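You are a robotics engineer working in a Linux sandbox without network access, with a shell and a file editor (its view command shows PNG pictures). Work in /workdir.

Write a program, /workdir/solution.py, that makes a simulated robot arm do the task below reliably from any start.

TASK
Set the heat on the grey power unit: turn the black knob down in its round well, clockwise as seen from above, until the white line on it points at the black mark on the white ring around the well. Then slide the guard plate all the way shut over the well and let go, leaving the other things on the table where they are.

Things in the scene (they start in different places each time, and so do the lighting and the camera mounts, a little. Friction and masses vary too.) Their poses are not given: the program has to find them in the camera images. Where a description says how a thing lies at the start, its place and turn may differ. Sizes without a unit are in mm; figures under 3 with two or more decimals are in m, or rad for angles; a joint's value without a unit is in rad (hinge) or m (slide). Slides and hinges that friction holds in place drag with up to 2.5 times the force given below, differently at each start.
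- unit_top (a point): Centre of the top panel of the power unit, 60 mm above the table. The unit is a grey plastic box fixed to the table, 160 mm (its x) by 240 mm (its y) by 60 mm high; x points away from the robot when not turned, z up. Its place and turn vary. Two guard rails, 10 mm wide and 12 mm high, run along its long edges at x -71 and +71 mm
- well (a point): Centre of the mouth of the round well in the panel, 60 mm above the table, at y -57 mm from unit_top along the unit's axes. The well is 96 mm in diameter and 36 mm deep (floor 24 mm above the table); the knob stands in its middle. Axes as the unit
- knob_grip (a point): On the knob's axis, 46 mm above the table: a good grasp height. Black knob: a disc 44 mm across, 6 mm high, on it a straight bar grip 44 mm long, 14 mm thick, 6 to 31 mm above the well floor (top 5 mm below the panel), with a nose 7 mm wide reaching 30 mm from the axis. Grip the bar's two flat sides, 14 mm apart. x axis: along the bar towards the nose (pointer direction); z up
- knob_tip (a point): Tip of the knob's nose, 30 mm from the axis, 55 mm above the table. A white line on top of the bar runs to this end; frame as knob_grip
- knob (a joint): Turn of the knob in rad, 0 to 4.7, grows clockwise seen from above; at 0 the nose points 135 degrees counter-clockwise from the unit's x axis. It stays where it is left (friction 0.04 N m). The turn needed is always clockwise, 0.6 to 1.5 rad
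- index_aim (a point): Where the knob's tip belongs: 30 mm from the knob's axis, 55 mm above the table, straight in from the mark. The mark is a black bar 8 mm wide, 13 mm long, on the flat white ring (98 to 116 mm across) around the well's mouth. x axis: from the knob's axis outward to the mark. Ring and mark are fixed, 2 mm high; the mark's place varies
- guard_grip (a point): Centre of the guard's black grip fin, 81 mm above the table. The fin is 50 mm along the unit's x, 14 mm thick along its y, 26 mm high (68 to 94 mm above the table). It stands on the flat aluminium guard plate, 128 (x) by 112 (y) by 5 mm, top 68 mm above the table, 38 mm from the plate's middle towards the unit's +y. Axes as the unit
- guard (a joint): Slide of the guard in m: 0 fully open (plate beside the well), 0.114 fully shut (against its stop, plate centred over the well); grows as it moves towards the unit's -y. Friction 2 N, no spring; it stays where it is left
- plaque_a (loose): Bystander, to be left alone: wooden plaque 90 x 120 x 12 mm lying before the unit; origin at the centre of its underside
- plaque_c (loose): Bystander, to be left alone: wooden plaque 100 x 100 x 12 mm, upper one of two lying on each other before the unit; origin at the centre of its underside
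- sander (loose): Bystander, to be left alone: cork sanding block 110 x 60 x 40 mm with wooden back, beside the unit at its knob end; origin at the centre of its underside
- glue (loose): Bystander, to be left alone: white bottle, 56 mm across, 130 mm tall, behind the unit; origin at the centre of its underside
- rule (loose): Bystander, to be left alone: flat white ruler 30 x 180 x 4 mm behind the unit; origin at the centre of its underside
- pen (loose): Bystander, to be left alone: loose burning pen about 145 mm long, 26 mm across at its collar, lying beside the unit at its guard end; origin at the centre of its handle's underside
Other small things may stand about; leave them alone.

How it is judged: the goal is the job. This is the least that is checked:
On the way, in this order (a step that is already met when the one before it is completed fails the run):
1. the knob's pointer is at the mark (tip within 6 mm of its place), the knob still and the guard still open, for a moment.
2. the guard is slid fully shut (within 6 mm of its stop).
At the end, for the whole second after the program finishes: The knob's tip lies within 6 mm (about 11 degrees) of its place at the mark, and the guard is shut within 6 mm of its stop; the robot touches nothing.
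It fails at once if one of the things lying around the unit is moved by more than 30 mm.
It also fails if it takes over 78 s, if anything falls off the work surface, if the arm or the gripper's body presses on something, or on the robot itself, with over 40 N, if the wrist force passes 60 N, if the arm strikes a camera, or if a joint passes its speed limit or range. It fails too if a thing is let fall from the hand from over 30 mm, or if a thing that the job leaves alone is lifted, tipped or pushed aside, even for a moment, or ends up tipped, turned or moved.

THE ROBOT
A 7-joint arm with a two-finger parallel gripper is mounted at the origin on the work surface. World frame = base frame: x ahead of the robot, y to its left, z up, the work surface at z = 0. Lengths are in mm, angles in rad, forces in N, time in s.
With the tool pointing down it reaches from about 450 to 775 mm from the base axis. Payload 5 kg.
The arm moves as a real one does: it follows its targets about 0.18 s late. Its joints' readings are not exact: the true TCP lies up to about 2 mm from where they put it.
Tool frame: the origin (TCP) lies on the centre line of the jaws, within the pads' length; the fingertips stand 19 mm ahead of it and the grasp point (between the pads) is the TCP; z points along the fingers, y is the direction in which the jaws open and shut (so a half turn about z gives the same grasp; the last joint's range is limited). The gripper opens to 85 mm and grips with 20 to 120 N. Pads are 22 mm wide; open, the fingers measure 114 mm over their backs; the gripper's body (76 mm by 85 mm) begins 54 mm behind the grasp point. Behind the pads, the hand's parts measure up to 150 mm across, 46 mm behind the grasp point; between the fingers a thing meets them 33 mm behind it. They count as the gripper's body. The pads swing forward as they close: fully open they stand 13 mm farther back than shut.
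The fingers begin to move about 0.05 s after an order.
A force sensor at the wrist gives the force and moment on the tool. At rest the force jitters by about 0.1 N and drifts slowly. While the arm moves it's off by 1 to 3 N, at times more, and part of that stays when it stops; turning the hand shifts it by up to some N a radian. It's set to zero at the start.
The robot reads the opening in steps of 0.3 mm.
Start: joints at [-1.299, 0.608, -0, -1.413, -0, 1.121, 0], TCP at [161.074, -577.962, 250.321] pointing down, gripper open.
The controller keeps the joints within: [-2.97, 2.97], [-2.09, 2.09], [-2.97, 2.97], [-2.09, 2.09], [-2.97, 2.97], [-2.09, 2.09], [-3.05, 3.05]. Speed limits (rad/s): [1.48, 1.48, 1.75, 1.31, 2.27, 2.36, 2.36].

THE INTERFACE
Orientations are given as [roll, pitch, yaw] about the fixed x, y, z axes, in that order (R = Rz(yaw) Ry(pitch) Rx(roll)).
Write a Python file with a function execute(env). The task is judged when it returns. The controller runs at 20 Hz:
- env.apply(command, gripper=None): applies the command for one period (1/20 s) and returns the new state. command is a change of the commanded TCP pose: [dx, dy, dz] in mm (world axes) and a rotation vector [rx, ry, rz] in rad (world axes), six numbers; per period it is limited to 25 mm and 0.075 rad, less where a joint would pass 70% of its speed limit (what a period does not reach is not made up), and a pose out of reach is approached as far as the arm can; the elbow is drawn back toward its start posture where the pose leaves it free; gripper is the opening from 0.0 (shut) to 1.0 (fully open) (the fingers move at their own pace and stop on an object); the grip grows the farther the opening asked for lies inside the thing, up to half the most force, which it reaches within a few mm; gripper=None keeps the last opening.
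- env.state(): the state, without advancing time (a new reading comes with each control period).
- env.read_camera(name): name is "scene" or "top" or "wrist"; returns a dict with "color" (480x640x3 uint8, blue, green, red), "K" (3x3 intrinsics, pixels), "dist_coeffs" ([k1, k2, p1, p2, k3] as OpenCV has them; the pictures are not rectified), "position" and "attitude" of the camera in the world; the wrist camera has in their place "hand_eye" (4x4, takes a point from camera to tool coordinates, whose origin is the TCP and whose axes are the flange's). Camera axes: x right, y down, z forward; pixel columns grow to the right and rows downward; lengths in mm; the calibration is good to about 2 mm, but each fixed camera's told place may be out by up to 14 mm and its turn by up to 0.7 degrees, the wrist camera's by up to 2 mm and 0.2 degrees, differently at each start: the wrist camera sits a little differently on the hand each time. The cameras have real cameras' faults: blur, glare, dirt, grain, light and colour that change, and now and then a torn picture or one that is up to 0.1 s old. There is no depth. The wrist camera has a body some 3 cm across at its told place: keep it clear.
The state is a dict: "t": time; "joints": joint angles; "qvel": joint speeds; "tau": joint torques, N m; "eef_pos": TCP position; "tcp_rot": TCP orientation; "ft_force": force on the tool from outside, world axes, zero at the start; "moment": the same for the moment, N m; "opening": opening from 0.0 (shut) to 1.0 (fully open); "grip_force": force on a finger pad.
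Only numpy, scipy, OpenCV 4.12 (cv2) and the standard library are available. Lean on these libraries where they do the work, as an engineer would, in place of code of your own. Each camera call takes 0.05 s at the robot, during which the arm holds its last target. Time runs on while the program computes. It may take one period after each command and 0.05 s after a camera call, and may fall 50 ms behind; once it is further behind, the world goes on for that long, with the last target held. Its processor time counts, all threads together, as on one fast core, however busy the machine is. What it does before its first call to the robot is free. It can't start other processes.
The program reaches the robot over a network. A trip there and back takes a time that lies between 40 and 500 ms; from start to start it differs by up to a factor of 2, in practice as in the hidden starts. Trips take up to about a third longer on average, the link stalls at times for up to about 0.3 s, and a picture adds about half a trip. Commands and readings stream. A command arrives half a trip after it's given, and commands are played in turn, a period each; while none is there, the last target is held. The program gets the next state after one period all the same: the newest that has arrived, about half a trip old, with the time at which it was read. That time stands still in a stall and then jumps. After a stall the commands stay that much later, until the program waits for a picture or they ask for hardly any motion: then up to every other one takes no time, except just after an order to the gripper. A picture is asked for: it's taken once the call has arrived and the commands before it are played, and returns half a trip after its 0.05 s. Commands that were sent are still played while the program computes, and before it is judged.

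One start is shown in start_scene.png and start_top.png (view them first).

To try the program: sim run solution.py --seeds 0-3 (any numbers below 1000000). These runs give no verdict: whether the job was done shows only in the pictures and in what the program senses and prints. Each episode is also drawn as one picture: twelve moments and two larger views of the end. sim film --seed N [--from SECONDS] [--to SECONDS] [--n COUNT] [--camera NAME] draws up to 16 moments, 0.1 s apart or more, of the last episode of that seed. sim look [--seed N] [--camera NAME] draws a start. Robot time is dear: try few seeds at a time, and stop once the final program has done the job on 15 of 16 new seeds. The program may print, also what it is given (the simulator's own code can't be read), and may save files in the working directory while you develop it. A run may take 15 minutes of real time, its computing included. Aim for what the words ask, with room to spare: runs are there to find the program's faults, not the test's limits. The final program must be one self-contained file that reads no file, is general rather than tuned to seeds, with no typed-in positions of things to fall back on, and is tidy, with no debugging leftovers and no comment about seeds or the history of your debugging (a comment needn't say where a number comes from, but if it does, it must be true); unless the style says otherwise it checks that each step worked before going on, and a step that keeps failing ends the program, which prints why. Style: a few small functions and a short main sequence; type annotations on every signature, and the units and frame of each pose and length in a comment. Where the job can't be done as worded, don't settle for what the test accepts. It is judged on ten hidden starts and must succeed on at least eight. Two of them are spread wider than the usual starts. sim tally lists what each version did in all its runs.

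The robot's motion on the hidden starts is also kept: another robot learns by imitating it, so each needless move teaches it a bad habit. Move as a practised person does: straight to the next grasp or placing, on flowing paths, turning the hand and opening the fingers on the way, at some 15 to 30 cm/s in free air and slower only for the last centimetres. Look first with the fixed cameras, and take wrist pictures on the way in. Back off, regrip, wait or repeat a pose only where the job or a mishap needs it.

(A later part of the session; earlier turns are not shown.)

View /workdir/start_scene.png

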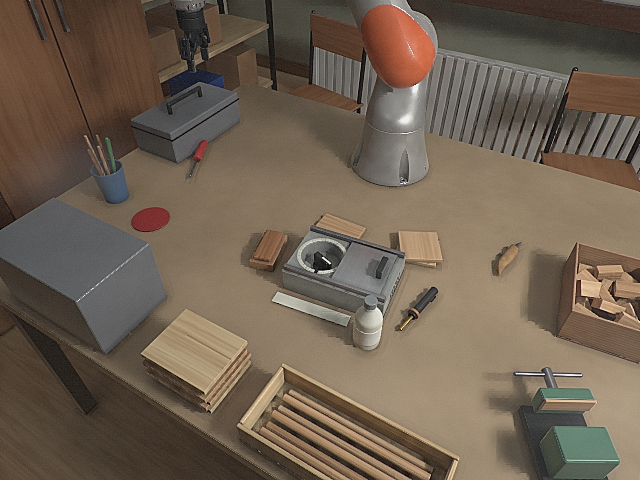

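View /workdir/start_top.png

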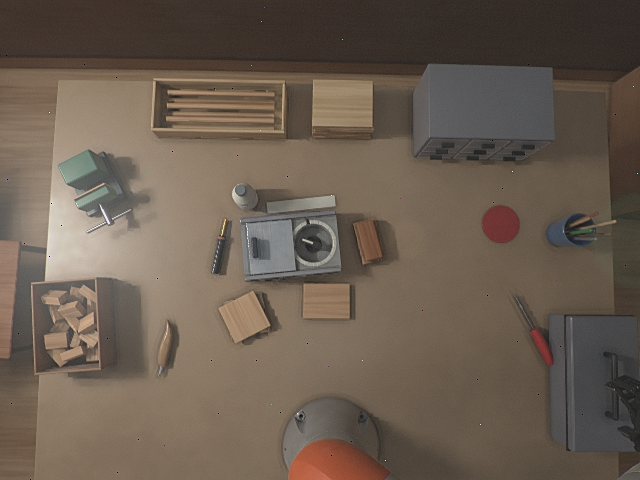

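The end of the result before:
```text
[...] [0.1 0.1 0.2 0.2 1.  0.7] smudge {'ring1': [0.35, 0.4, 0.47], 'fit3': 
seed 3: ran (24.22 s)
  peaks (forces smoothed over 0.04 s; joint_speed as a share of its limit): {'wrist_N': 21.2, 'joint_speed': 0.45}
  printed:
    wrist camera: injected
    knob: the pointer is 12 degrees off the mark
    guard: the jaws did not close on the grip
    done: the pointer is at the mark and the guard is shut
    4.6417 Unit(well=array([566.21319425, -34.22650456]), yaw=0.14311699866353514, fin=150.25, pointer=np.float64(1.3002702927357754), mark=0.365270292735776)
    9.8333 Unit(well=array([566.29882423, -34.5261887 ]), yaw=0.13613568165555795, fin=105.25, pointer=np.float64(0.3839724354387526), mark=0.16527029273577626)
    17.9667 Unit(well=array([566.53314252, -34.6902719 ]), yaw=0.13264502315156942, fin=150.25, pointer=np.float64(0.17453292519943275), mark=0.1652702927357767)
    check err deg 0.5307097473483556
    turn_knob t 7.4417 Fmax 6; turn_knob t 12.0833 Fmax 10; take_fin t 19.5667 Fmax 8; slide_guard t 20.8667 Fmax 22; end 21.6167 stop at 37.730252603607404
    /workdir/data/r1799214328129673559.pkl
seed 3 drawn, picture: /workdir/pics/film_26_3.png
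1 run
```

```bash
cd /workdir; cat solution.py
```

```text
"""Turn the power unit's knob to its mark, then slide the guard shut.

Lengths are in mm, angles in rad, forces in N, times in s. Positions are in the world
frame and headings are counter-clockwise from world x, unless a comment says otherwise.
The tool always points down, so a pose is [x, y, z, yaw] of the TCP in the world frame,
where yaw is the heading of the tool's x axis, the side that carries the wrist camera.
"""
from dataclasses import dataclass
from typing import Any, Callable, Iterator

import cv2
import numpy as np
from scipy.interpolate import BPoly
from scipy.ndimage import gaussian_filter1d
from scipy.optimize import least_squares
from scipy.spatial.transform import Rotation

Array = np.ndarray

# The unit: heights above the table, mm.
BAR_Z, RING_Z, PLATE_Z, RAIL_Z, FIN_Z = 55.0, 62.0, 68.0, 72.0, 94.0
RING_IN, RING_OUT = 49.0, 58.0  # radii of the white ring, mm
FIN_OPEN, FIN_SHUT = 152.0, 38.0  # from the well's axis to the fin along the unit's y, mm
EDGE_TO_FIN = 94.0  # from the guard's leading edge to the fin along the unit's y, mm
THICKNESS = 14.0  # of the knob's bar and of the fin, mm
MIN_TURN, MAX_TURN = 0.6, 1.5  # clockwise, from the pointer's start to the mark

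# The hand: TCP heights above the table and jaw openings, mm.
LOOK_Z, CLEAR_Z = 160.0, 145.0
KNOB_GRASP_Z = 56.0  # keeps the fingertips clear of the knob's disc
FIN_GRASP_Z = 94.0  # keeps the fingertips clear of the guard plate
LOOK_BACK = 25.0  # mm against the tool's x: shows the whole ring above the fingers
STROKE, JAWS_OPEN, JAWS_GRIP = 85.0, 36.0, 12.5

PERIOD = 0.05  # s
SPEED, TURN_RATE = 280.0, 1.35  # in free air, mm/s and rad/s
WRIST_RANGE = 2.7  # usable yaw to either side of the arm's own heading, rad
AIM_TOLERANCE = np.radians(4.0)  # between pointer and mark
BUMP_FORCE, STRAIN_FORCE = 20.0, 45.0  # N: the most allowed with a free and a gripping hand
STOP_FORCE = 10.0  # N: more than the guard's friction
TRIES = 3


class StepFailed(Exception):
    """A step did not work; the message says why."""


def heading(angle: float | Array) -> Array:
    """Unit vector(s) in the table's plane."""
    return np.stack([np.cos(angle), np.sin(angle)], -1)


def bearing(xy: Array) -> float:
    """Heading of a vector in the table's plane."""
    return float(np.arctan2(xy[1], xy[0]))


def wrap(angle: float, period: float = 2 * np.pi) -> float:
    """The equivalent angle nearest to zero."""
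    return (angle + period / 2) % period - period / 2


# ---------------------------------------------------------------- seeing

@dataclass
class View:
    """An undistorted grey picture and the camera that took it."""
    grey: Array
    K: Array  # intrinsics, pixels
    rot: Array  # camera axes in the world frame
    pos: Array  # camera position, world frame, mm

    def sample(self, xy: Array, z: float) -> Array:
        """Brightness at an (n, m, 2) array of world points, mm, at the height z."""
        uvw = (np.insert(xy, 2, z, axis=-1) - self.pos) @ (self.rot @ self.K.T)
        uv = (uvw[..., :2] / uvw[..., 2:]).astype(np.float32)
        return cv2.remap(self.grey, uv, None, cv2.INTER_LINEAR, borderMode=cv2.BORDER_REPLICATE)


@dataclass
class Unit:
    """What is known of the power unit."""
    well: Array  # [x, y] of the knob's axis, world frame, mm
    yaw: float  # heading of the unit's x axis
    fin: float  # from the well's axis to the fin along the unit's y, mm
    pointer: float  # heading of the knob's nose
    mark: float | None = None  # heading of the mark from the knob's axis, once it has been seen


def take_view(env: Any, name: str) -> View:
    """Take a picture; for the wrist camera the arm has to be at rest."""
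    shot = env.read_camera(name)
    grey = cv2.cvtColor(shot["color"], cv2.COLOR_BGR2GRAY).astype(np.float32)
    grey = cv2.undistort(grey, shot["K"], shot["dist_coeffs"])
    if name != "wrist":
        rot = Rotation.from_euler("xyz", shot["attitude"]).as_matrix()
        return View(grey, shot["K"], rot, shot["position"])
    state, mount = env.state(), shot["hand_eye"]
    tool = Rotation.from_euler("xyz", state["tcp_rot"]).as_matrix()
    return View(grey, shot["K"], tool @ mount[:3, :3], state["eef_pos"] + tool @ mount[:3, 3])


def grid(centre: Array, angle: float, along: Array, across: Array) -> Array:
    """World points [along, across, xy], mm, of a grid at centre whose first axis heads to angle."""
    c, s = np.cos(angle), np.sin(angle)
    return centre + along[:, None, None] * [c, s] + across[None, :, None] * [-s, c]


def polar(centre: Array, angles: Array, radii: Array) -> Array:
    """World points [angle, radius, xy], mm, around centre."""
    return centre + radii[None, :, None] * heading(angles)[:, None, :]


def find_ring(view: View, centre: Array, half_size: tuple[float, float], step: float) -> Array:
    """Centre [x, y] of the best bright ring around a dark well in a world-aligned box, mm."""
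    n = int((RING_OUT + 6) / step)
    points = grid(centre, 0.0, *(np.arange(-h - n * step, h + n * step, step) for h in half_size))
    plan = np.log(view.sample(points, RING_Z) + 20)
    radius = step * np.hypot(*np.mgrid[-n:n + 1, -n:n + 1])
    bands = [((radius >= a) & (radius <= b)).astype(np.float32)
             for a, b in ((12, 20), (38, 45), (RING_IN + 2, RING_OUT - 2), (60, 64))]
    knob, well, ring, panel = (cv2.matchTemplate(plan, b / b.sum(), cv2.TM_CCORR) for b in bands)
    score = np.min([ring - knob, ring - well, 3 * (ring - panel)], axis=0)
    if score.max() < 0.15:
        raise StepFailed("the white ring is not to be seen")
    i, j = np.unravel_index(score.argmax(), score.shape)
    return points[i + n, j + n]


def fit_ring(view: View, centre: Array, middle: float = 0.0, spread: float = np.pi) -> Array:
    """Refine the ring's centre [x, y], mm, on its edges within spread of the heading middle."""
    angles, offsets = middle + np.arange(-spread, spread, 0.04), np.arange(-4.5, 4.6, 0.25)
    edges = []
    for radius, sign in ((RING_IN, 1), (RING_OUT, -1)):
        slope = sign * gaussian_filter1d(view.sample(polar(centre, angles, radius + offsets), RING_Z), 2, order=1)
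        edges.append(centre + (radius + offsets[slope.argmax(1), None]) * heading(angles))

    def misfit(p: Array) -> Array:  # p: centre x, y, inner and outer radius, mm
        return np.concatenate([np.linalg.norm(e - p[:2], axis=1) - r for e, r in zip(edges, p[2:])])

    fit = least_squares(misfit, [*centre, RING_IN, RING_OUT], loss="cauchy", f_scale=0.3)
    if np.mean(np.abs(fit.fun.reshape(2, -1)) < 0.6, axis=1).max() < 0.4:
        raise StepFailed("the ring's edges do not form a circle")
    return fit.x[:2]


def find_pointer(view: View, well: Array) -> float:
    """Heading of the white line on the knob."""
    angles = np.radians(np.arange(0, 360, 0.5))
    light = np.log(view.sample(polar(well, angles, np.arange(12.0, 27.0)), BAR_Z).mean(1) + 10)
    light = gaussian_filter1d(light, 12, mode="wrap")
    ridge = light - (np.roll(light, 45) + np.roll(light, -45)) / 2
    if ridge.max() < 0.15:
        raise StepFailed("the knob's white line is not to be seen")
    return wrap(angles[ridge.argmax()])


def find_mark(view: View, well: Array, expected: float, spread: float) -> float:
    """Heading of the black mark on the ring, within spread of the expected heading."""
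    angles = expected + np.arange(-spread - 0.15, spread + 0.15, 0.005)
    light = np.log(view.sample(polar(well, angles, np.arange(RING_IN + 2, RING_OUT - 1)), RING_Z).mean(1) + 10)
    light = gaussian_filter1d(light, 8)
    dip = np.minimum(light[:-60], light[60:]) - light[30:-30]
    if dip.max() < 0.18:
        raise StepFailed("the black mark is not to be seen")
    return float(angles[30 + dip.argmax()])


def find_fin(view: View, well: Array) -> tuple[float, float]:
    """The unit's yaw, within 90 degrees of world x, and the fin's distance from the well, mm."""
    angles, radii = np.radians(np.arange(-13, 194)), np.arange(FIN_OPEN - 56, FIN_OPEN + 22, 2.0)
    light = cv2.blur(view.sample(polar(well, angles, radii), FIN_Z), (5, 3))
    bar, spot = np.log(cv2.blur(light, (1, 15)) + 10)[13:-13], np.log(light + 10)[:, 7:-7]
    around = np.array([bar[:, :-14], bar[:, 14:], spot[:-26], spot[26:]]) - bar[:, 7:-7]
    score = around.mean(0) + around.min(0)  # a dark bar, lighter at both sides and both ends
    if score.max() < 0.35:
        raise StepFailed("the guard's fin is not to be seen")
    i, j = np.unravel_index(score.argmax(), score.shape)
    return float(angles[i + 13] - np.pi / 2), float(radii[j + 7])


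def fit_rails(view: View, well: Array, yaw: float) -> float:
    """Refine the unit's yaw: the one along which the rails' edges add up most sharply."""
    angles = yaw + np.radians(np.arange(-8, 8.1, 0.2))
    across, along = np.r_[-84:-58:0.5, 58:84:0.5], np.arange(-40.0, 70.0, 3.0)  # unit's x, y, mm
    profiles = np.array([view.sample(grid(well, a, across, along), RAIL_Z).mean(1) for a in angles])
    sharpness = np.square(np.diff(profiles.reshape(len(angles), 2, -1))).sum((1, 2))
    if sharpness.max() < 1.5 * max(sharpness[0], sharpness[-1]):
        raise StepFailed("the rails are not where the fixed cameras put them")
    return float(angles[sharpness.argmax()])


def fit_guard(view: View, well: Array, yaw: float) -> float:
    """The fin's distance from the well, mm, from the guard's leading edge beside the ring."""
    along, across = np.arange(30, 62, 0.25), np.r_[-61:-47, 48:62]  # unit's y, x, mm
    profile = view.sample(grid(well, yaw + np.pi / 2, along, across), PLATE_Z).mean(1)
    return float(along[np.abs(gaussian_filter1d(profile, 2, order=1)).argmax()] + EDGE_TO_FIN)


def locate_unit(env: Any) -> Unit:
    """Find the unit with the fixed cameras, anywhere in front of the robot."""
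    for name in ("top", "scene") * TRIES:
        try:
            view = take_view(env, name)
            well = find_ring(view, np.array([550.0, 0.0]), (280.0, 500.0), 2.0)
            return Unit(well, *find_fin(view, well), find_pointer(view, well))
        except StepFailed as error:
            print(f"{name} camera: {error}")
    raise StepFailed("the fixed cameras do not show the unit")


def inspect_unit(env: Any, rough: Unit) -> Unit:
    """Measure the unit from above with the wrist camera."""
    view = take_view(env, "wrist")
    well = fit_ring(view, find_ring(view, rough.well, (40.0, 40.0), 1.0))
    yaw, pointer = fit_rails(view, well, rough.yaw), find_pointer(view, well)
    if rough.mark is None:
        mark = find_mark(view, well, pointer - (MIN_TURN + MAX_TURN) / 2, (MAX_TURN - MIN_TURN) / 2 + 0.15)
    else:
        mark = find_mark(view, well, rough.mark, 0.3)
    return Unit(well, yaw, fit_guard(view, well, yaw), pointer, mark)


# ---------------------------------------------------------------- moving

def curve(*poses: Array) -> Array:
    """Closely spaced poses along the Bezier curve with these control poses."""
    return BPoly(np.array(poses)[:, None, :], [0, 1])(np.linspace(0, 1, 100))


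def timed(path: Array, speed: float, ramp_up: float, ramp_down: float) -> Iterator[Array]:
    """One pose per period along a path, at speed (mm/s) between smooth ramps (s)."""
    steps = np.diff(path, axis=0)
    cost = np.maximum(np.linalg.norm(steps[:, :3], axis=1) / speed, np.abs(steps[:, 3]) / TURN_RATE)
    clock = np.r_[0, np.cumsum(cost + 1e-9)]
    duration = max(clock[-1] + (ramp_up + ramp_down) / 2, ramp_up + ramp_down)
    t = np.arange(PERIOD / 2, duration, PERIOD)
    pace = np.sin(np.pi / 2 * np.clip(np.minimum(t / ramp_up, (duration - t) / ramp_down), 0, 1)) ** 2
    for s in np.cumsum(pace) / pace.sum() * clock[-1]:
        yield np.array([np.interp(s, clock, column) for column in path.T])


class Arm:
    """Streams poses to the robot and keeps the commanded pose and the latest state."""

    def __init__(self, env: Any) -> None:
        self.env, self.state = env, env.state()
        self.pose = np.r_[self.state["eef_pos"], self.state["tcp_rot"][2]]
        self.give = np.zeros((3, 3))  # projects onto the world directions in which the hand yields
        self.calm = self.state["ft_force"]  # the force reading of the free hand

    def force(self) -> Array:
        """Force on the hand, world frame, N, less the sensor's offset."""
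        return self.state["ft_force"] - self.calm

    def step(self, pose: Array, jaws: float | None = None) -> None:
        """Command a pose, and a jaw opening in mm, for one period."""
        if jaws == JAWS_OPEN:
            self.give = np.zeros((3, 3))
        relaxed = (self.pose[:3] + self.state["eef_pos"]) / 2
        pose = pose + np.r_[self.give @ (relaxed - pose[:3]), 0]
        dx, dy, dz, turn = pose - self.pose
        self.state = self.env.apply([dx, dy, dz, 0, 0, turn], None if jaws is None else jaws / STROKE)
        self.pose = pose

    def follow(self, path: Array, speed: float = SPEED, ramps: tuple[float, float] = (0.3, 0.4),
               jaws: float | None = None) -> None:
        """Move along a path of poses at speed, mm/s; give up if the hand meets resistance."""
        gripping = self.give.any()
        if not gripping:
            self.calm = self.state["ft_force"]
        for pose in timed(path, speed, *ramps):
            self.step(pose, jaws)
            if np.linalg.norm(self.force()) > (STRAIN_FORCE if gripping else BUMP_FORCE):
                raise StepFailed("the hand met with resistance")

    def wait(self, done: Callable[[], bool], patience: float, jaws: float | None = None) -> bool:
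        """Hold the pose, with a jaw opening in mm, until done or for patience, s."""
        for _ in range(round(patience / PERIOD)):
            if done():
                return True
            self.step(self.pose, jaws)
        return done()

    def lag(self) -> float:
        """How far the hand is from its commanded pose, mm, with its turn taken at the ring."""
        turn = wrap(self.state["tcp_rot"][2] - self.pose[3])
        return float(np.linalg.norm(np.r_[self.state["eef_pos"] - self.pose[:3], RING_OUT * turn]))

    def settle(self, gap: float) -> None:
        """Let the hand catch up with its commanded pose to within gap, mm."""
        self.wait(lambda: self.lag() < gap, 1.5)

    def holding(self) -> bool:
        """Whether the jaws press on a thing as thick as bar and fin are."""
        return self.state["grip_force"] > 5 and abs(self.state["opening"] * STROKE - THICKNESS) < 2.5

    def grip(self, give: Array) -> None:
        """Close the jaws on bar or fin; until they open, yield to it in the directions of give."""
        self.settle(6.0)
        if not self.wait(self.holding, 2.0, JAWS_GRIP):
            raise StepFailed("the jaws did not close on the grip")
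        self.give = give

    def release(self) -> None:
        """Open the jaws until the pads are free."""
        self.step(self.pose, JAWS_OPEN)
        if not self.wait(lambda: self.state["opening"] * STROKE > THICKNESS + 2, 2.0):
            raise StepFailed("the jaws do not open")

    def lift(self) -> None:
        """Let go and rise straight up, clear of the unit."""
        self.release()
        for pose in timed(curve(self.pose, np.r_[self.pose[:2], CLEAR_Z, self.pose[3]]), 200.0, 0.25, 0.3):
            self.step(pose)


# ---------------------------------------------------------------- the job

def look_pose(unit: Unit) -> Array:
    """Pose above the knob, jaws in line with its bar, that leaves the wrist room for the turn."""
    radial = bearing(unit.well)
    yaw = wrap(unit.pointer - radial)
    if not MAX_TURN - WRIST_RANGE < yaw < WRIST_RANGE:
        yaw = wrap(yaw + np.pi)
    return np.r_[unit.well - LOOK_BACK * heading(radial + yaw), LOOK_Z, radial + yaw]


def survey(arm: Arm, unit: Unit) -> Unit:
    """Sweep around the base to above the knob and measure the unit from there."""
    start, end = (np.r_[np.hypot(*p[:2]), bearing(p), p[2:]] for p in (arm.pose, look_pose(unit)))
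    middle = np.r_[(start[:2] + end[:2]) / 2, max(start[2], end[2]), (start[3] + end[3]) / 2]
    path = curve(start, middle, end)  # radius, bearing, z, yaw
    arm.follow(np.c_[path[:, :1] * heading(path[:, 1]), path[:, 2:]], ramps=(0.5, 0.6), jaws=JAWS_OPEN)
    spot = arm.pose
    for aside in (0.0, 40.0, -40.0):  # mm to the tool's side: gets out from behind glare or dirt
        if aside:
            arm.follow(curve(arm.pose, spot + np.r_[aside * heading(spot[3] + np.pi / 2), 0, 0]))
        arm.settle(1.5)
        try:
            return inspect_unit(arm.env, unit)
        except StepFailed as error:
            print(f"wrist camera: {error}")
    raise StepFailed("the wrist camera does not show the unit")


def turn_knob(arm: Arm, unit: Unit) -> None:
    """Reach into the well, take the knob by its bar, turn it to the mark and start to let go."""
    yaw = arm.pose[3] + wrap(unit.pointer - arm.pose[3], np.pi)
    above, grasp = (np.r_[unit.well, z, yaw] for z in (LOOK_Z - 30, KNOB_GRASP_Z))
    arm.follow(curve(arm.pose, above, above, grasp), 200.0, (0.25, 0.5))
    arm.grip(np.eye(3))
    arm.follow(curve(arm.pose, arm.pose + [0, 0, 0, wrap(unit.mark - unit.pointer)]))
    arm.settle(2.0)
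    if not arm.holding():
        raise StepFailed("the knob slipped from the jaws")
    across = heading(unit.mark + np.pi / 2)  # in this direction the bar has centred the hand on the axis
    unit.well = unit.well + (arm.state["eef_pos"][:2] - unit.well) @ across * across
    unit.pointer = unit.mark
    arm.step(arm.pose, JAWS_OPEN)


def check_knob(arm: Arm, unit: Unit) -> None:
    """Check with the wrist camera, while the jaws open, that the pointer is at the mark."""
    view = take_view(arm.env, "wrist")
    well = fit_ring(view, unit.well, arm.pose[3], 1.2)
    error = wrap(find_pointer(view, well) - find_mark(view, well, unit.mark, 0.3))
    if abs(error) > AIM_TOLERANCE:
        raise StepFailed(f"the pointer is {np.degrees(error):.0f} degrees off the mark")
    arm.release()


def set_heat(arm: Arm, unit: Unit) -> Unit:
    """Bring the pointer to the mark; gives the unit as the wrist camera measured it."""
    unit = survey(arm, unit)
    for _ in range(TRIES):
        try:
            turn_knob(arm, unit)
            check_knob(arm, unit)
            return unit
        except StepFailed as error:
            print(f"knob: {error}")
        arm.lift()
        unit = survey(arm, unit)
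        if abs(wrap(unit.mark - unit.pointer)) < AIM_TOLERANCE:
            return unit
    raise StepFailed("the knob could not be set")


def take_fin(arm: Arm, unit: Unit) -> None:
    """Hop over to the guard's fin and grip it."""
    yaw = arm.pose[3] + wrap(unit.yaw - arm.pose[3], np.pi)
    back = np.r_[heading(unit.yaw + np.pi / 2), 0]  # the unit's +y
    grasp = np.r_[unit.well + unit.fin * back[:2], FIN_GRASP_Z, yaw]
    up, over = (np.r_[p[:2], CLEAR_Z, p[3]] for p in (arm.pose, grasp))
    arm.follow(curve(arm.pose, up, up, over, over, grasp), ramps=(0.3, 0.5))
    arm.grip(np.eye(3) - np.outer(back, back))


def slide_guard(arm: Arm, unit: Unit) -> None:
    """Slide the gripped guard until it presses on its stop, at the place where that should be."""
    back = heading(unit.yaw + np.pi / 2)  # the unit's +y

    def fin() -> float:  # from the well's axis to the gripped fin along the unit's y, mm
        return float((arm.state["eef_pos"][:2] - unit.well) @ back)

    def at_stop() -> bool:
        return arm.holding() and fin() < FIN_SHUT + 4 and arm.force()[:2] @ back > STOP_FORCE

    try:
        for beyond in (2.3, 3.8, 5.3):  # mm past the stop, taken up by the give of arm and jaws
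            travel = (arm.pose[:2] - unit.well) @ back - FIN_SHUT + beyond
            arm.follow(curve(arm.pose, arm.pose - np.r_[travel * back, 0, 0]), 170.0, (0.3, 0.5))
            if arm.wait(at_stop, 0.7):
                return
        raise StepFailed("the guard did not meet its stop")
    finally:
        unit.fin = fin()


def shut_guard(arm: Arm, unit: Unit) -> None:
    """Shut the guard and let go; after a missed fin, look at the unit again."""
    for _ in range(TRIES):
        try:
            take_fin(arm, unit)
            slide_guard(arm, unit)
            arm.lift()
            return
        except StepFailed as error:
            print(f"guard: {error}")
        missed = not arm.holding()
        arm.lift()
        if missed:
            unit = survey(arm, unit)
    raise StepFailed("the guard could not be shut")


def execute(env: Any) -> None:
    """Find the unit, set the heat, shut the guard and let go."""
    arm = Arm(env)
    try:
        unit = locate_unit(env)
        unit = set_heat(arm, unit)
        shut_guard(arm, unit)
        print("done: the pointer is at the mark and the guard is shut")
    except StepFailed as error:
        print(f"stopped: {error}")
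```

```bash
cd /workdir; python3 - <<'E'
s=open('solution.py').read()
def rep(a,b,n=1):
    global s
    assert s.count(a)==n,a
    s=s.replace(a,b)
rep('''yaw: float) -> float:
    """The fin's distance from the well, mm, from the guard's leading edge beside the ring."""''','''yaw: float, fin: float) -> float:
    """Refine the fin's distance from the well, mm, on the guard's leading edge beside the ring."""''')
rep('''    return float(along[np.abs(gaussian_filter1d(profile, 2, order=1)).argmax()] + EDGE_TO_FIN)
''','''    nearness = 1 / (1 + ((along + EDGE_TO_FIN - fin) / 15) ** 2)
    return float(along[np.argmax(nearness * np.abs(gaussian_filter1d(profile, 2, order=1)))] + EDGE_TO_FIN)
''')
rep('fit_guard(view, well, yaw)','fit_guard(view, well, yaw, rough.fin)')
rep('''        slope = sign * gaussian_filter1d(view.sample(polar(centre, angles, radius + offsets), RING_Z), 2, order=1)
''','''        light = view.sample(polar(centre, angles, radius + offsets), RING_Z)
        slope = sign * gaussian_filter1d(light, 2, order=1)
''')
rep('''    light = np.log(view.sample(polar(well, angles, np.arange(RING_IN + 2, RING_OUT - 1)), RING_Z).mean(1) + 10)
    light = gaussian_filter1d(light, 8)
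    dip = np.minimum(light[:-60], light[60:]) - light[30:-30]
''','''    light = view.sample(polar(well, angles, np.arange(RING_IN + 2, RING_OUT - 1)), RING_Z).mean(1)
    light = gaussian_filter1d(np.log(light + 10), 8)
    dip = np.minimum(light[:-60], light[60:]) - light[30:-30]  # darker than the ring at both sides
''')
rep('''        """Command a pose, and a jaw opening in mm, for one period."""''','''        """Command a pose, and a jaw opening in mm, for one period; opening ends the yielding."""''')
open('solution.py','w').write(s)
E
python3 t6.py | cut -c1-60; sim run solution.py --seeds 5000-5007 | grep -v -e drawn -e printed
```

```text
top {'ring2': [0.34, 0.51, 0.53], 'fin': [0.54, 0.69, 0.72],
chk 15 11.817188644913799
[0. 0. 0. 0. 0. 0.] none {'ring1': [0.41, 0.57, 0.57], 'fit3
0 the rails are not where the fixed cameras put them
chk 15 10.817188644913811
[0.6 1.2 1.  0.4 2.5 1.1] bright {'ring1': [0.18, 0.33, 0.33
chk 15 11.817188644913799
[0.3 0.9 1.  0.2 1.  1. ] dark {'ring1': [0.35, 0.46, 0.46],
chk 15 11.89014644004459
[0.2 0.5 0.5 0.4 1.  0.7] blur {'ring1': [0.4, 0.55, 0.55], 
chk 0 2.0554969958582614
chk 13 -148.44985528709967
chk 15 11.530709747348368
[0.8 1.  0.8 0.2 4.5 1.1] smudge {'ring1': [0.2, 0.3, 0.34],
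chk 13 161.0501447129004
chk 15 10.817188644913811
[ 0.7  5.1  5.   0.2 11.   5.3] smudge {'ring1': [0.34, 0.44
1 the black mark is not to be seen
chk 13 -147.803939696838
chk 15 12.176625337609996
[0.2 0.2 0.2 0.  1.5 1.4] smudge {'ring1': [0.2, 0.37, 0.42]
seed 5000: ran (12.04 s)
  peaks (forces smoothed over 0.04 s; joint_speed as a share of its limit): {'wrist_N': 17.52, 'joint_speed': 0.46}
    done: the pointer is at the mark and the guard is shut
seed 5001: ran (12.14 s)
  peaks (forces smoothed over 0.04 s; joint_speed as a share of its limit): {'wrist_N': 34.79, 'joint_speed': 0.41}
    done: the pointer is at the mark and the guard is shut
seed 5002: ran (12.06 s)
  peaks (forces smoothed over 0.04 s; joint_speed as a share of its limit): {'wrist_N': 19.17, 'joint_speed': 0.47}
    done: the pointer is at the mark and the guard is shut
seed 5003: ran (11.04 s)
  peaks (forces smoothed over 0.04 s; joint_speed as a share of its limit): {'wrist_N': 22.77, 'joint_speed': 0.41}
    done: the pointer is at the mark and the guard is shut
seed 5004: ran (11.76 s)
  peaks (forces smoothed over 0.04 s; joint_speed as a share of its limit): {'wrist_N': 18.03, 'joint_speed': 0.46}
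    done: the pointer is at the mark and the guard is shut
seed 5005: ran (11.9 s)
  peaks (forces smoothed over 0.04 s; joint_speed as a share of its limit): {'wrist_N': 28.93, 'joint_speed': 0.41}
    done: the pointer is at the mark and the guard is shut
seed 5006: ran (10.78 s)
  peaks (forces smoothed over 0.04 s; joint_speed as a share of its limit): {'wrist_N': 21.78, 'joint_speed': 0.43}
    done: the pointer is at the mark and the guard is shut
seed 5007: ran (10.63 s)
  peaks (forces smoothed over 0.04 s; joint_speed as a share of its limit): {'wrist_N': 16.57, 'joint_speed': 0.45}
    done: the pointer is at the mark and the guard is shut
8 run
```

```bash
cd /workdir; sim run solution.py --seeds 5008-5015 | grep -v -e drawn -e printed; for s in $(seq 5000 5015); do sim film --seed $s --from 5.4 --to 7.8 --n 4 --camera wrist; done > films.txt; head -3 films.txt; ls pics | grep _500[01]; python3 -c "
import cv2;print(cv2.imread(open('films.txt').readline().split()[-1]).shape)"
```

```text
seed 5008: ran (12.0 s)
  peaks (forces smoothed over 0.04 s; joint_speed as a share of its limit): {'wrist_N': 17.86, 'joint_speed': 0.47}
    done: the pointer is at the mark and the guard is shut
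seed 5009: ran (11.86 s)
  peaks (forces smoothed over 0.04 s; joint_speed as a share of its limit): {'wrist_N': 23.58, 'joint_speed': 0.45}
    done: the pointer is at the mark and the guard is shut
seed 5010: ran (10.79 s)
  peaks (forces smoothed over 0.04 s; joint_speed as a share of its limit): {'wrist_N': 21.12, 'joint_speed': 0.42}
    done: the pointer is at the mark and the guard is shut
seed 5011: ran (11.39 s)
  peaks (forces smoothed over 0.04 s; joint_speed as a share of its limit): {'wrist_N': 20.69, 'joint_speed': 0.45}
    done: the pointer is at the mark and the guard is shut
seed 5012: ran (12.08 s)
  peaks (forces smoothed over 0.04 s; joint_speed as a share of its limit): {'wrist_N': 20.17, 'joint_speed': 0.43}
    done: the pointer is at the mark and the guard is shut
seed 5013: ran (11.21 s)
  peaks (forces smoothed over 0.04 s; joint_speed as a share of its limit): {'wrist_N': 17.12, 'joint_speed': 0.46}
    done: the pointer is at the mark and the guard is shut
seed 5014: ran (11.47 s)
  peaks (forces smoothed over 0.04 s; joint_speed as a share of its limit): {'wrist_N': 29.01, 'joint_speed': 0.42}
    done: the pointer is at the mark and the guard is shut
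seed 5015: ran (11.65 s)
  peaks (forces smoothed over 0.04 s; joint_speed as a share of its limit): {'wrist_N': 19.19, 'joint_speed': 0.45}
    done: the pointer is at the mark and the guard is shut
8 run
picture: /workdir/pics/part_0_5000.png
picture: /workdir/pics/part_1_5001.png
picture: /workdir/pics/part_2_5002.png
film_34_5000.png
film_34_5001.png
part_0_5000.png
part_1_5001.png
(900, 1200, 3)
```

```bash
cd /workdir; python3 -c "
import cv2,glob,numpy as np
P=[cv2.resize(cv2.imread(l.split()[-1]),None,fx=.42,fy=.42,interpolation=cv2.INTER_AREA) for l in open('films.txt')]
cv2.imwrite('m.png',np.vstack([np.hstack(P[i:i+4]) for i in range(0,16,4)]))
E=[cv2.resize(cv2.imread(glob.glob(f'pics/film_*_{s}.png')[0])[675:,:600],None,fx=.7,fy=.7,interpolation=cv2.INTER_AREA) for s in range(5000,5016)]
cv2.imwrite('w.png',np.vstack([np.hstack(E[i:i+4]) for i in range(0,16,4)]))"; sim tally
```

View /workdir/m.png

View /workdir/w.png

```text
version 1, grab.py: 2 runs, on seeds 0-1; peak wrist force 0 N, highest fall 0 mm, largest shift of a thing to be left alone 0 mm
version 2, grab2.py: 6 runs, on seeds 0-1,8-11; peak wrist force 1 N, highest fall 0 mm, largest shift of a thing to be left alone 0 mm
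version 3, dev.py: 2 runs, on seeds 0-1; peak wrist force 30 N, highest fall 0 mm, largest shift of a thing to be left alone 0 mm
version 4, grab3.py: 2 runs, on seeds 20-21; peak wrist force 2 N, highest fall 0 mm, largest shift of a thing to be left alone 0 mm
version 5, dev.py: 4 runs, on seeds 2-5; peak wrist force 33 N, highest fall 0 mm, largest shift of a thing to be left alone 0 mm
version 6, dev.py: 9 runs, on seeds 2-5,20,116,133,144,157; peak wrist force 26 N, highest fall 0 mm, largest shift of a thing to be left alone 0 mm
version 7, fault.py: 1 runs, on seeds 3; peak wrist force 21 N, highest fall 0 mm, largest shift of a thing to be left alone 0 mm
version 8, solution.py as it stands: 16 runs, on seeds 5000-5015; peak wrist force 35 N, highest fall 0 mm, largest shift of a thing to be left alone 0 mm
```

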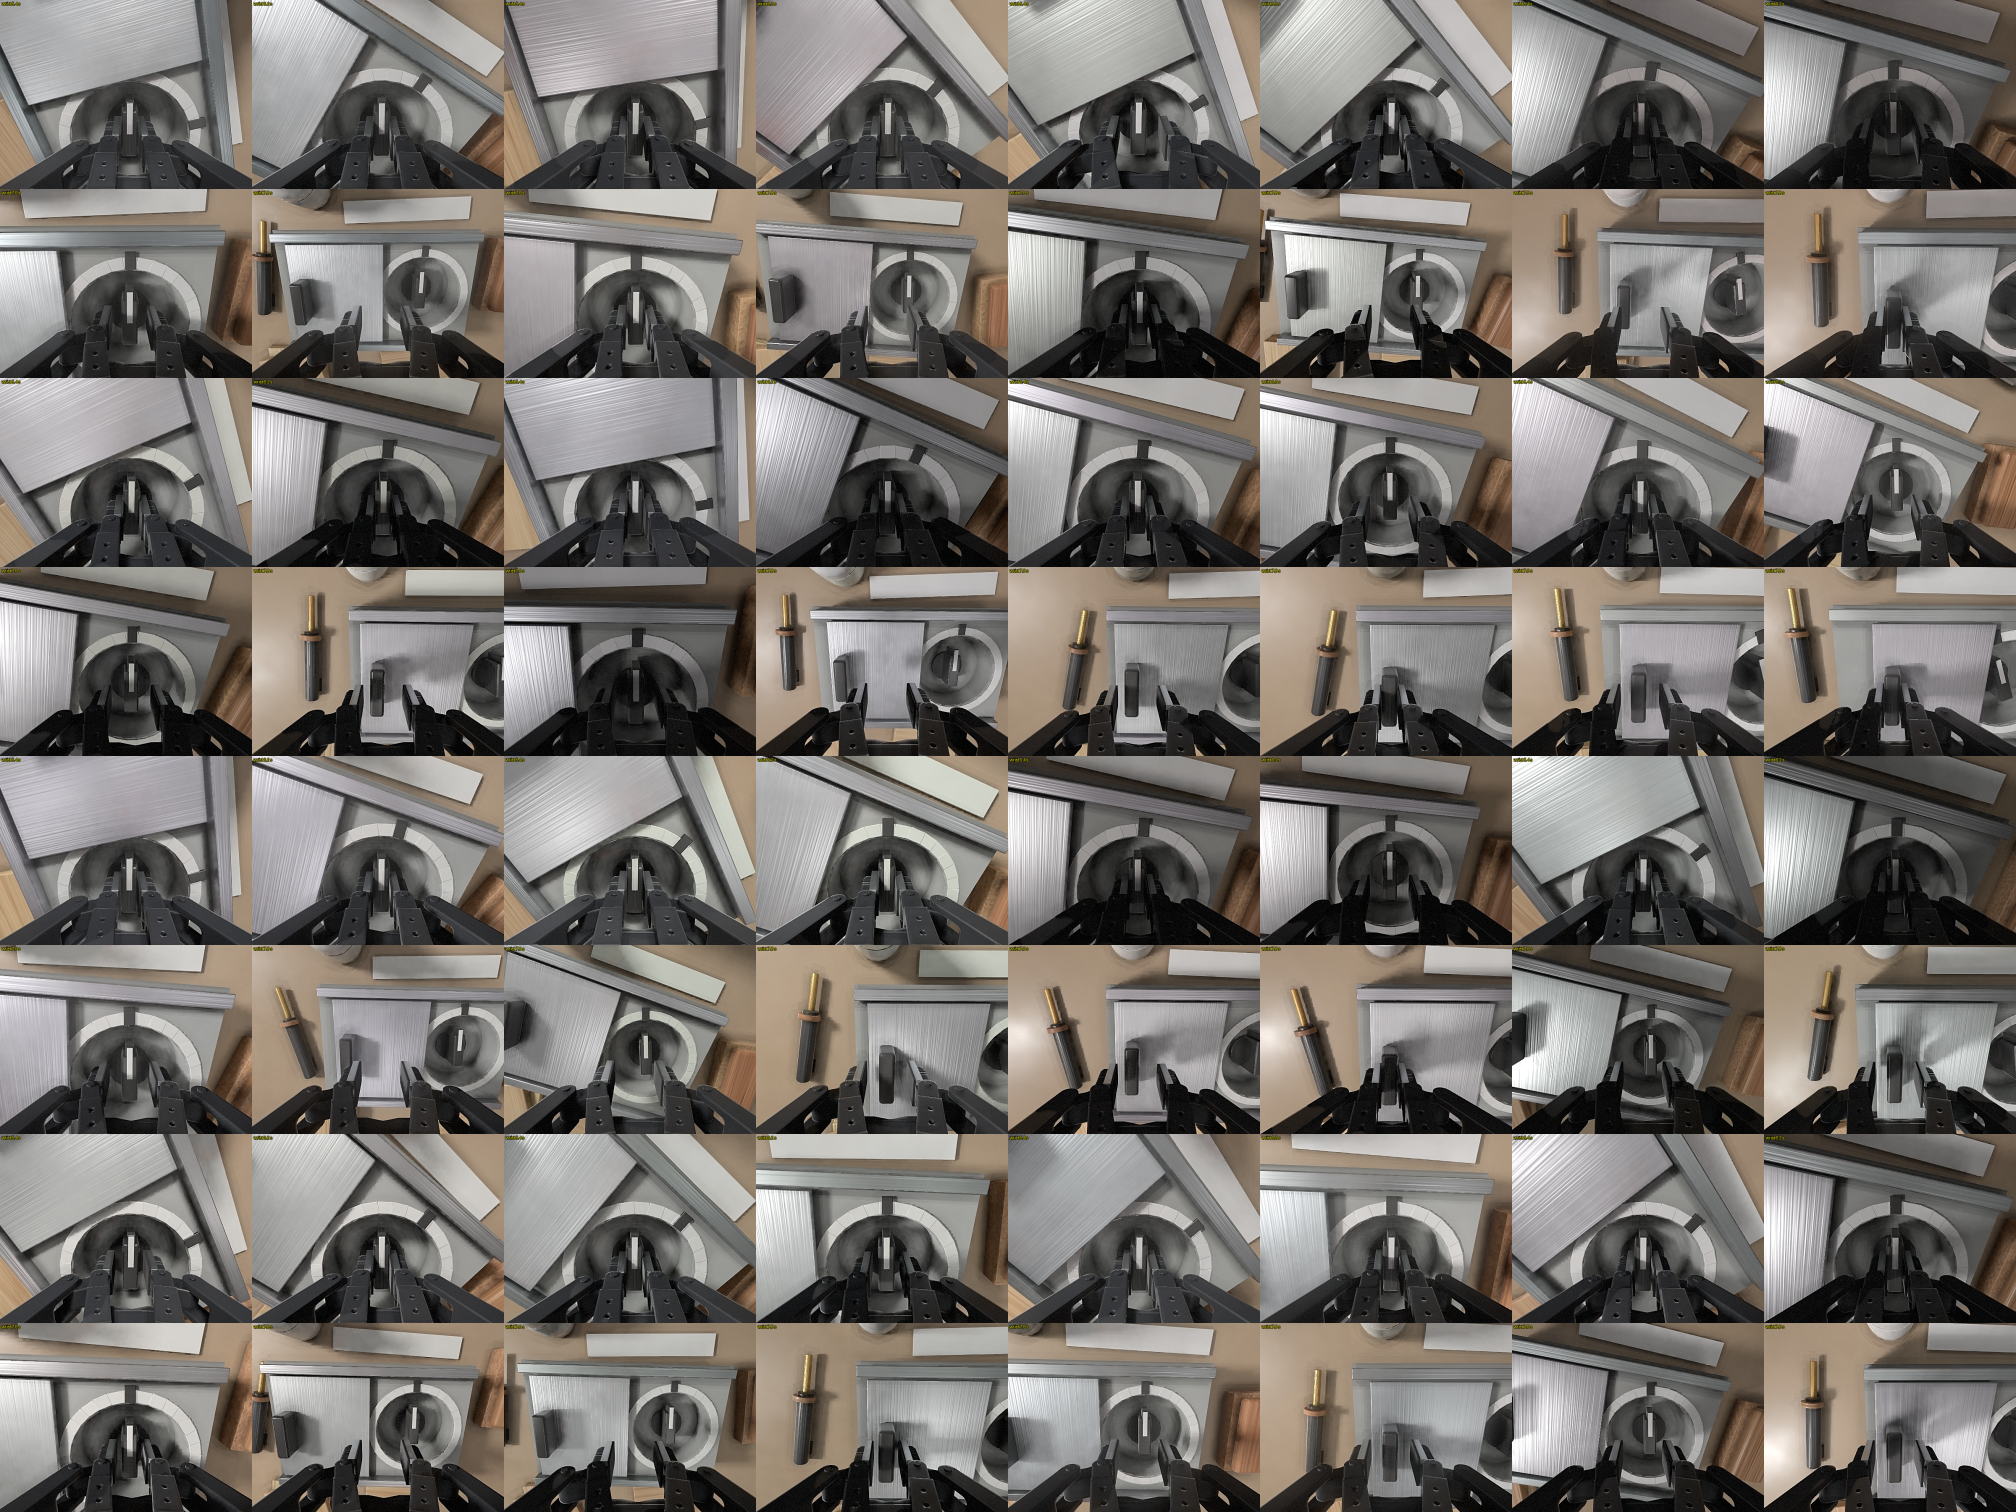

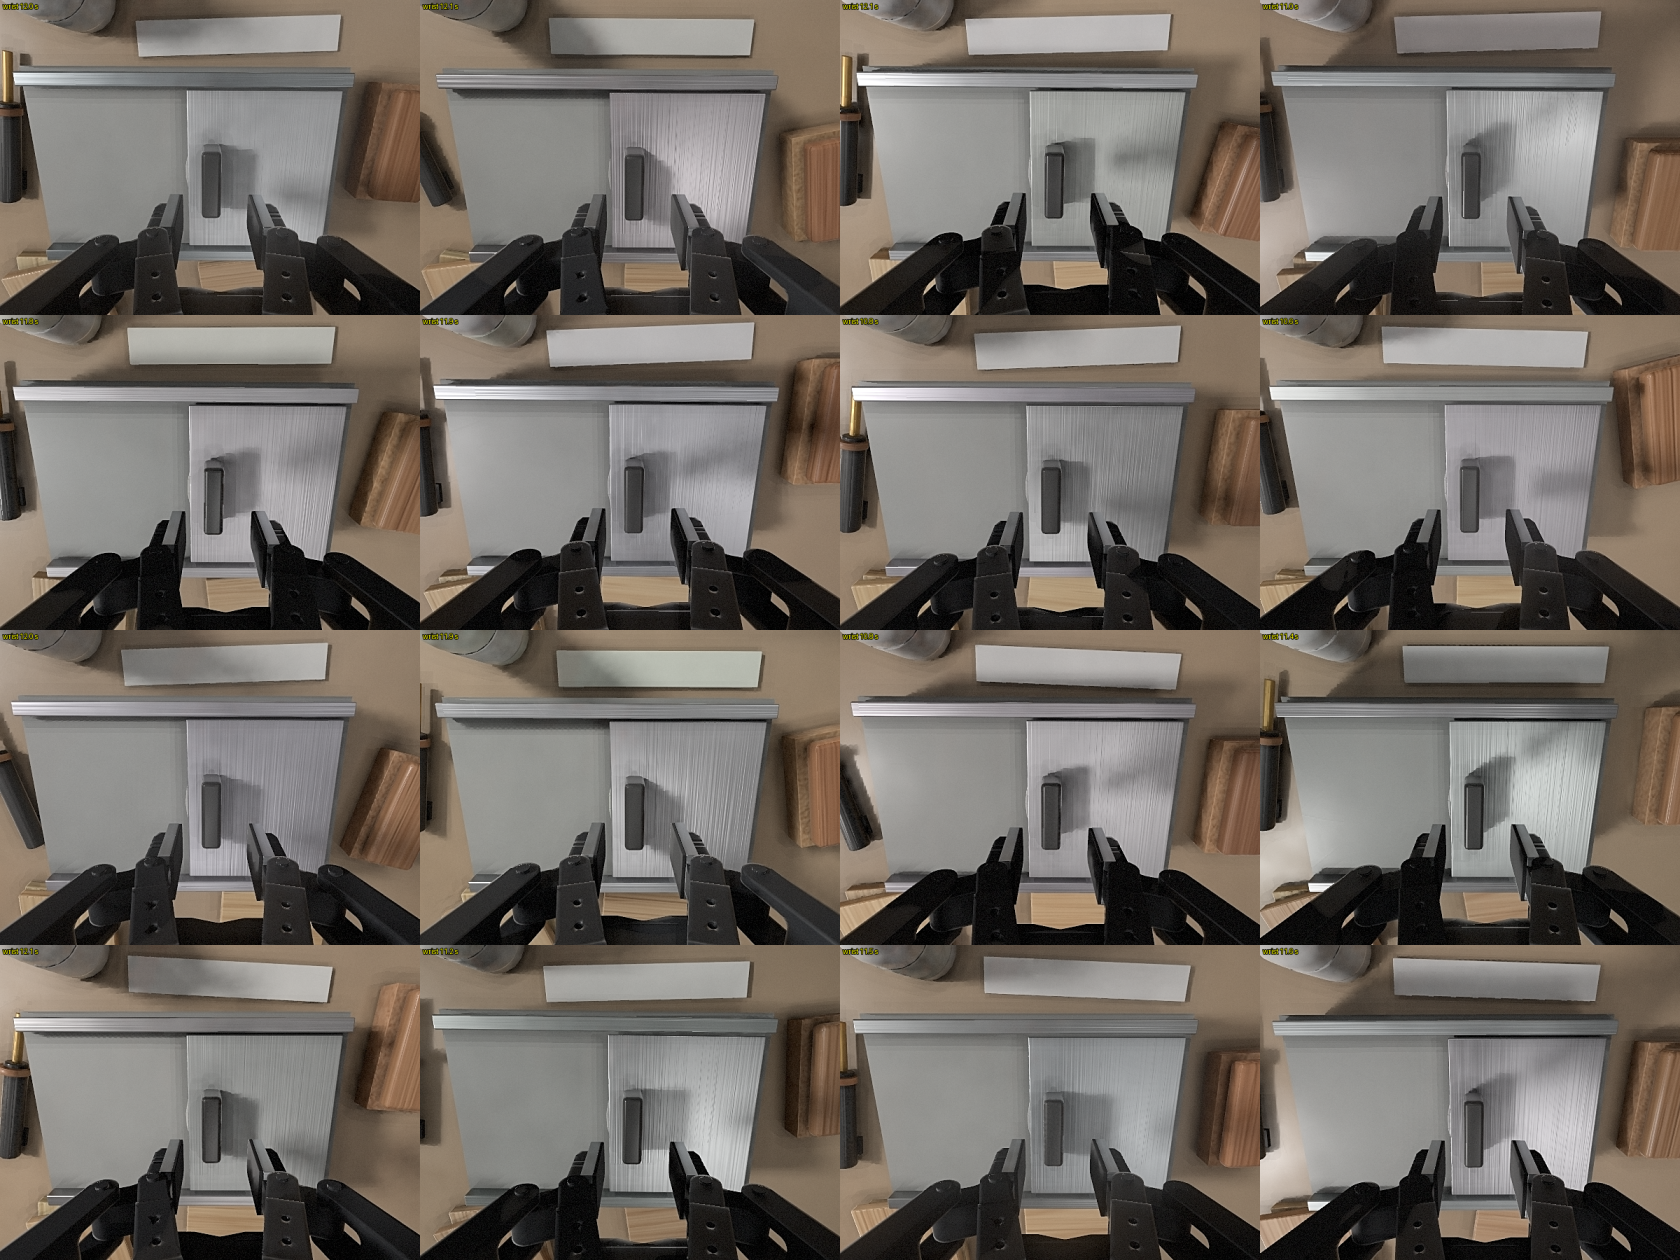

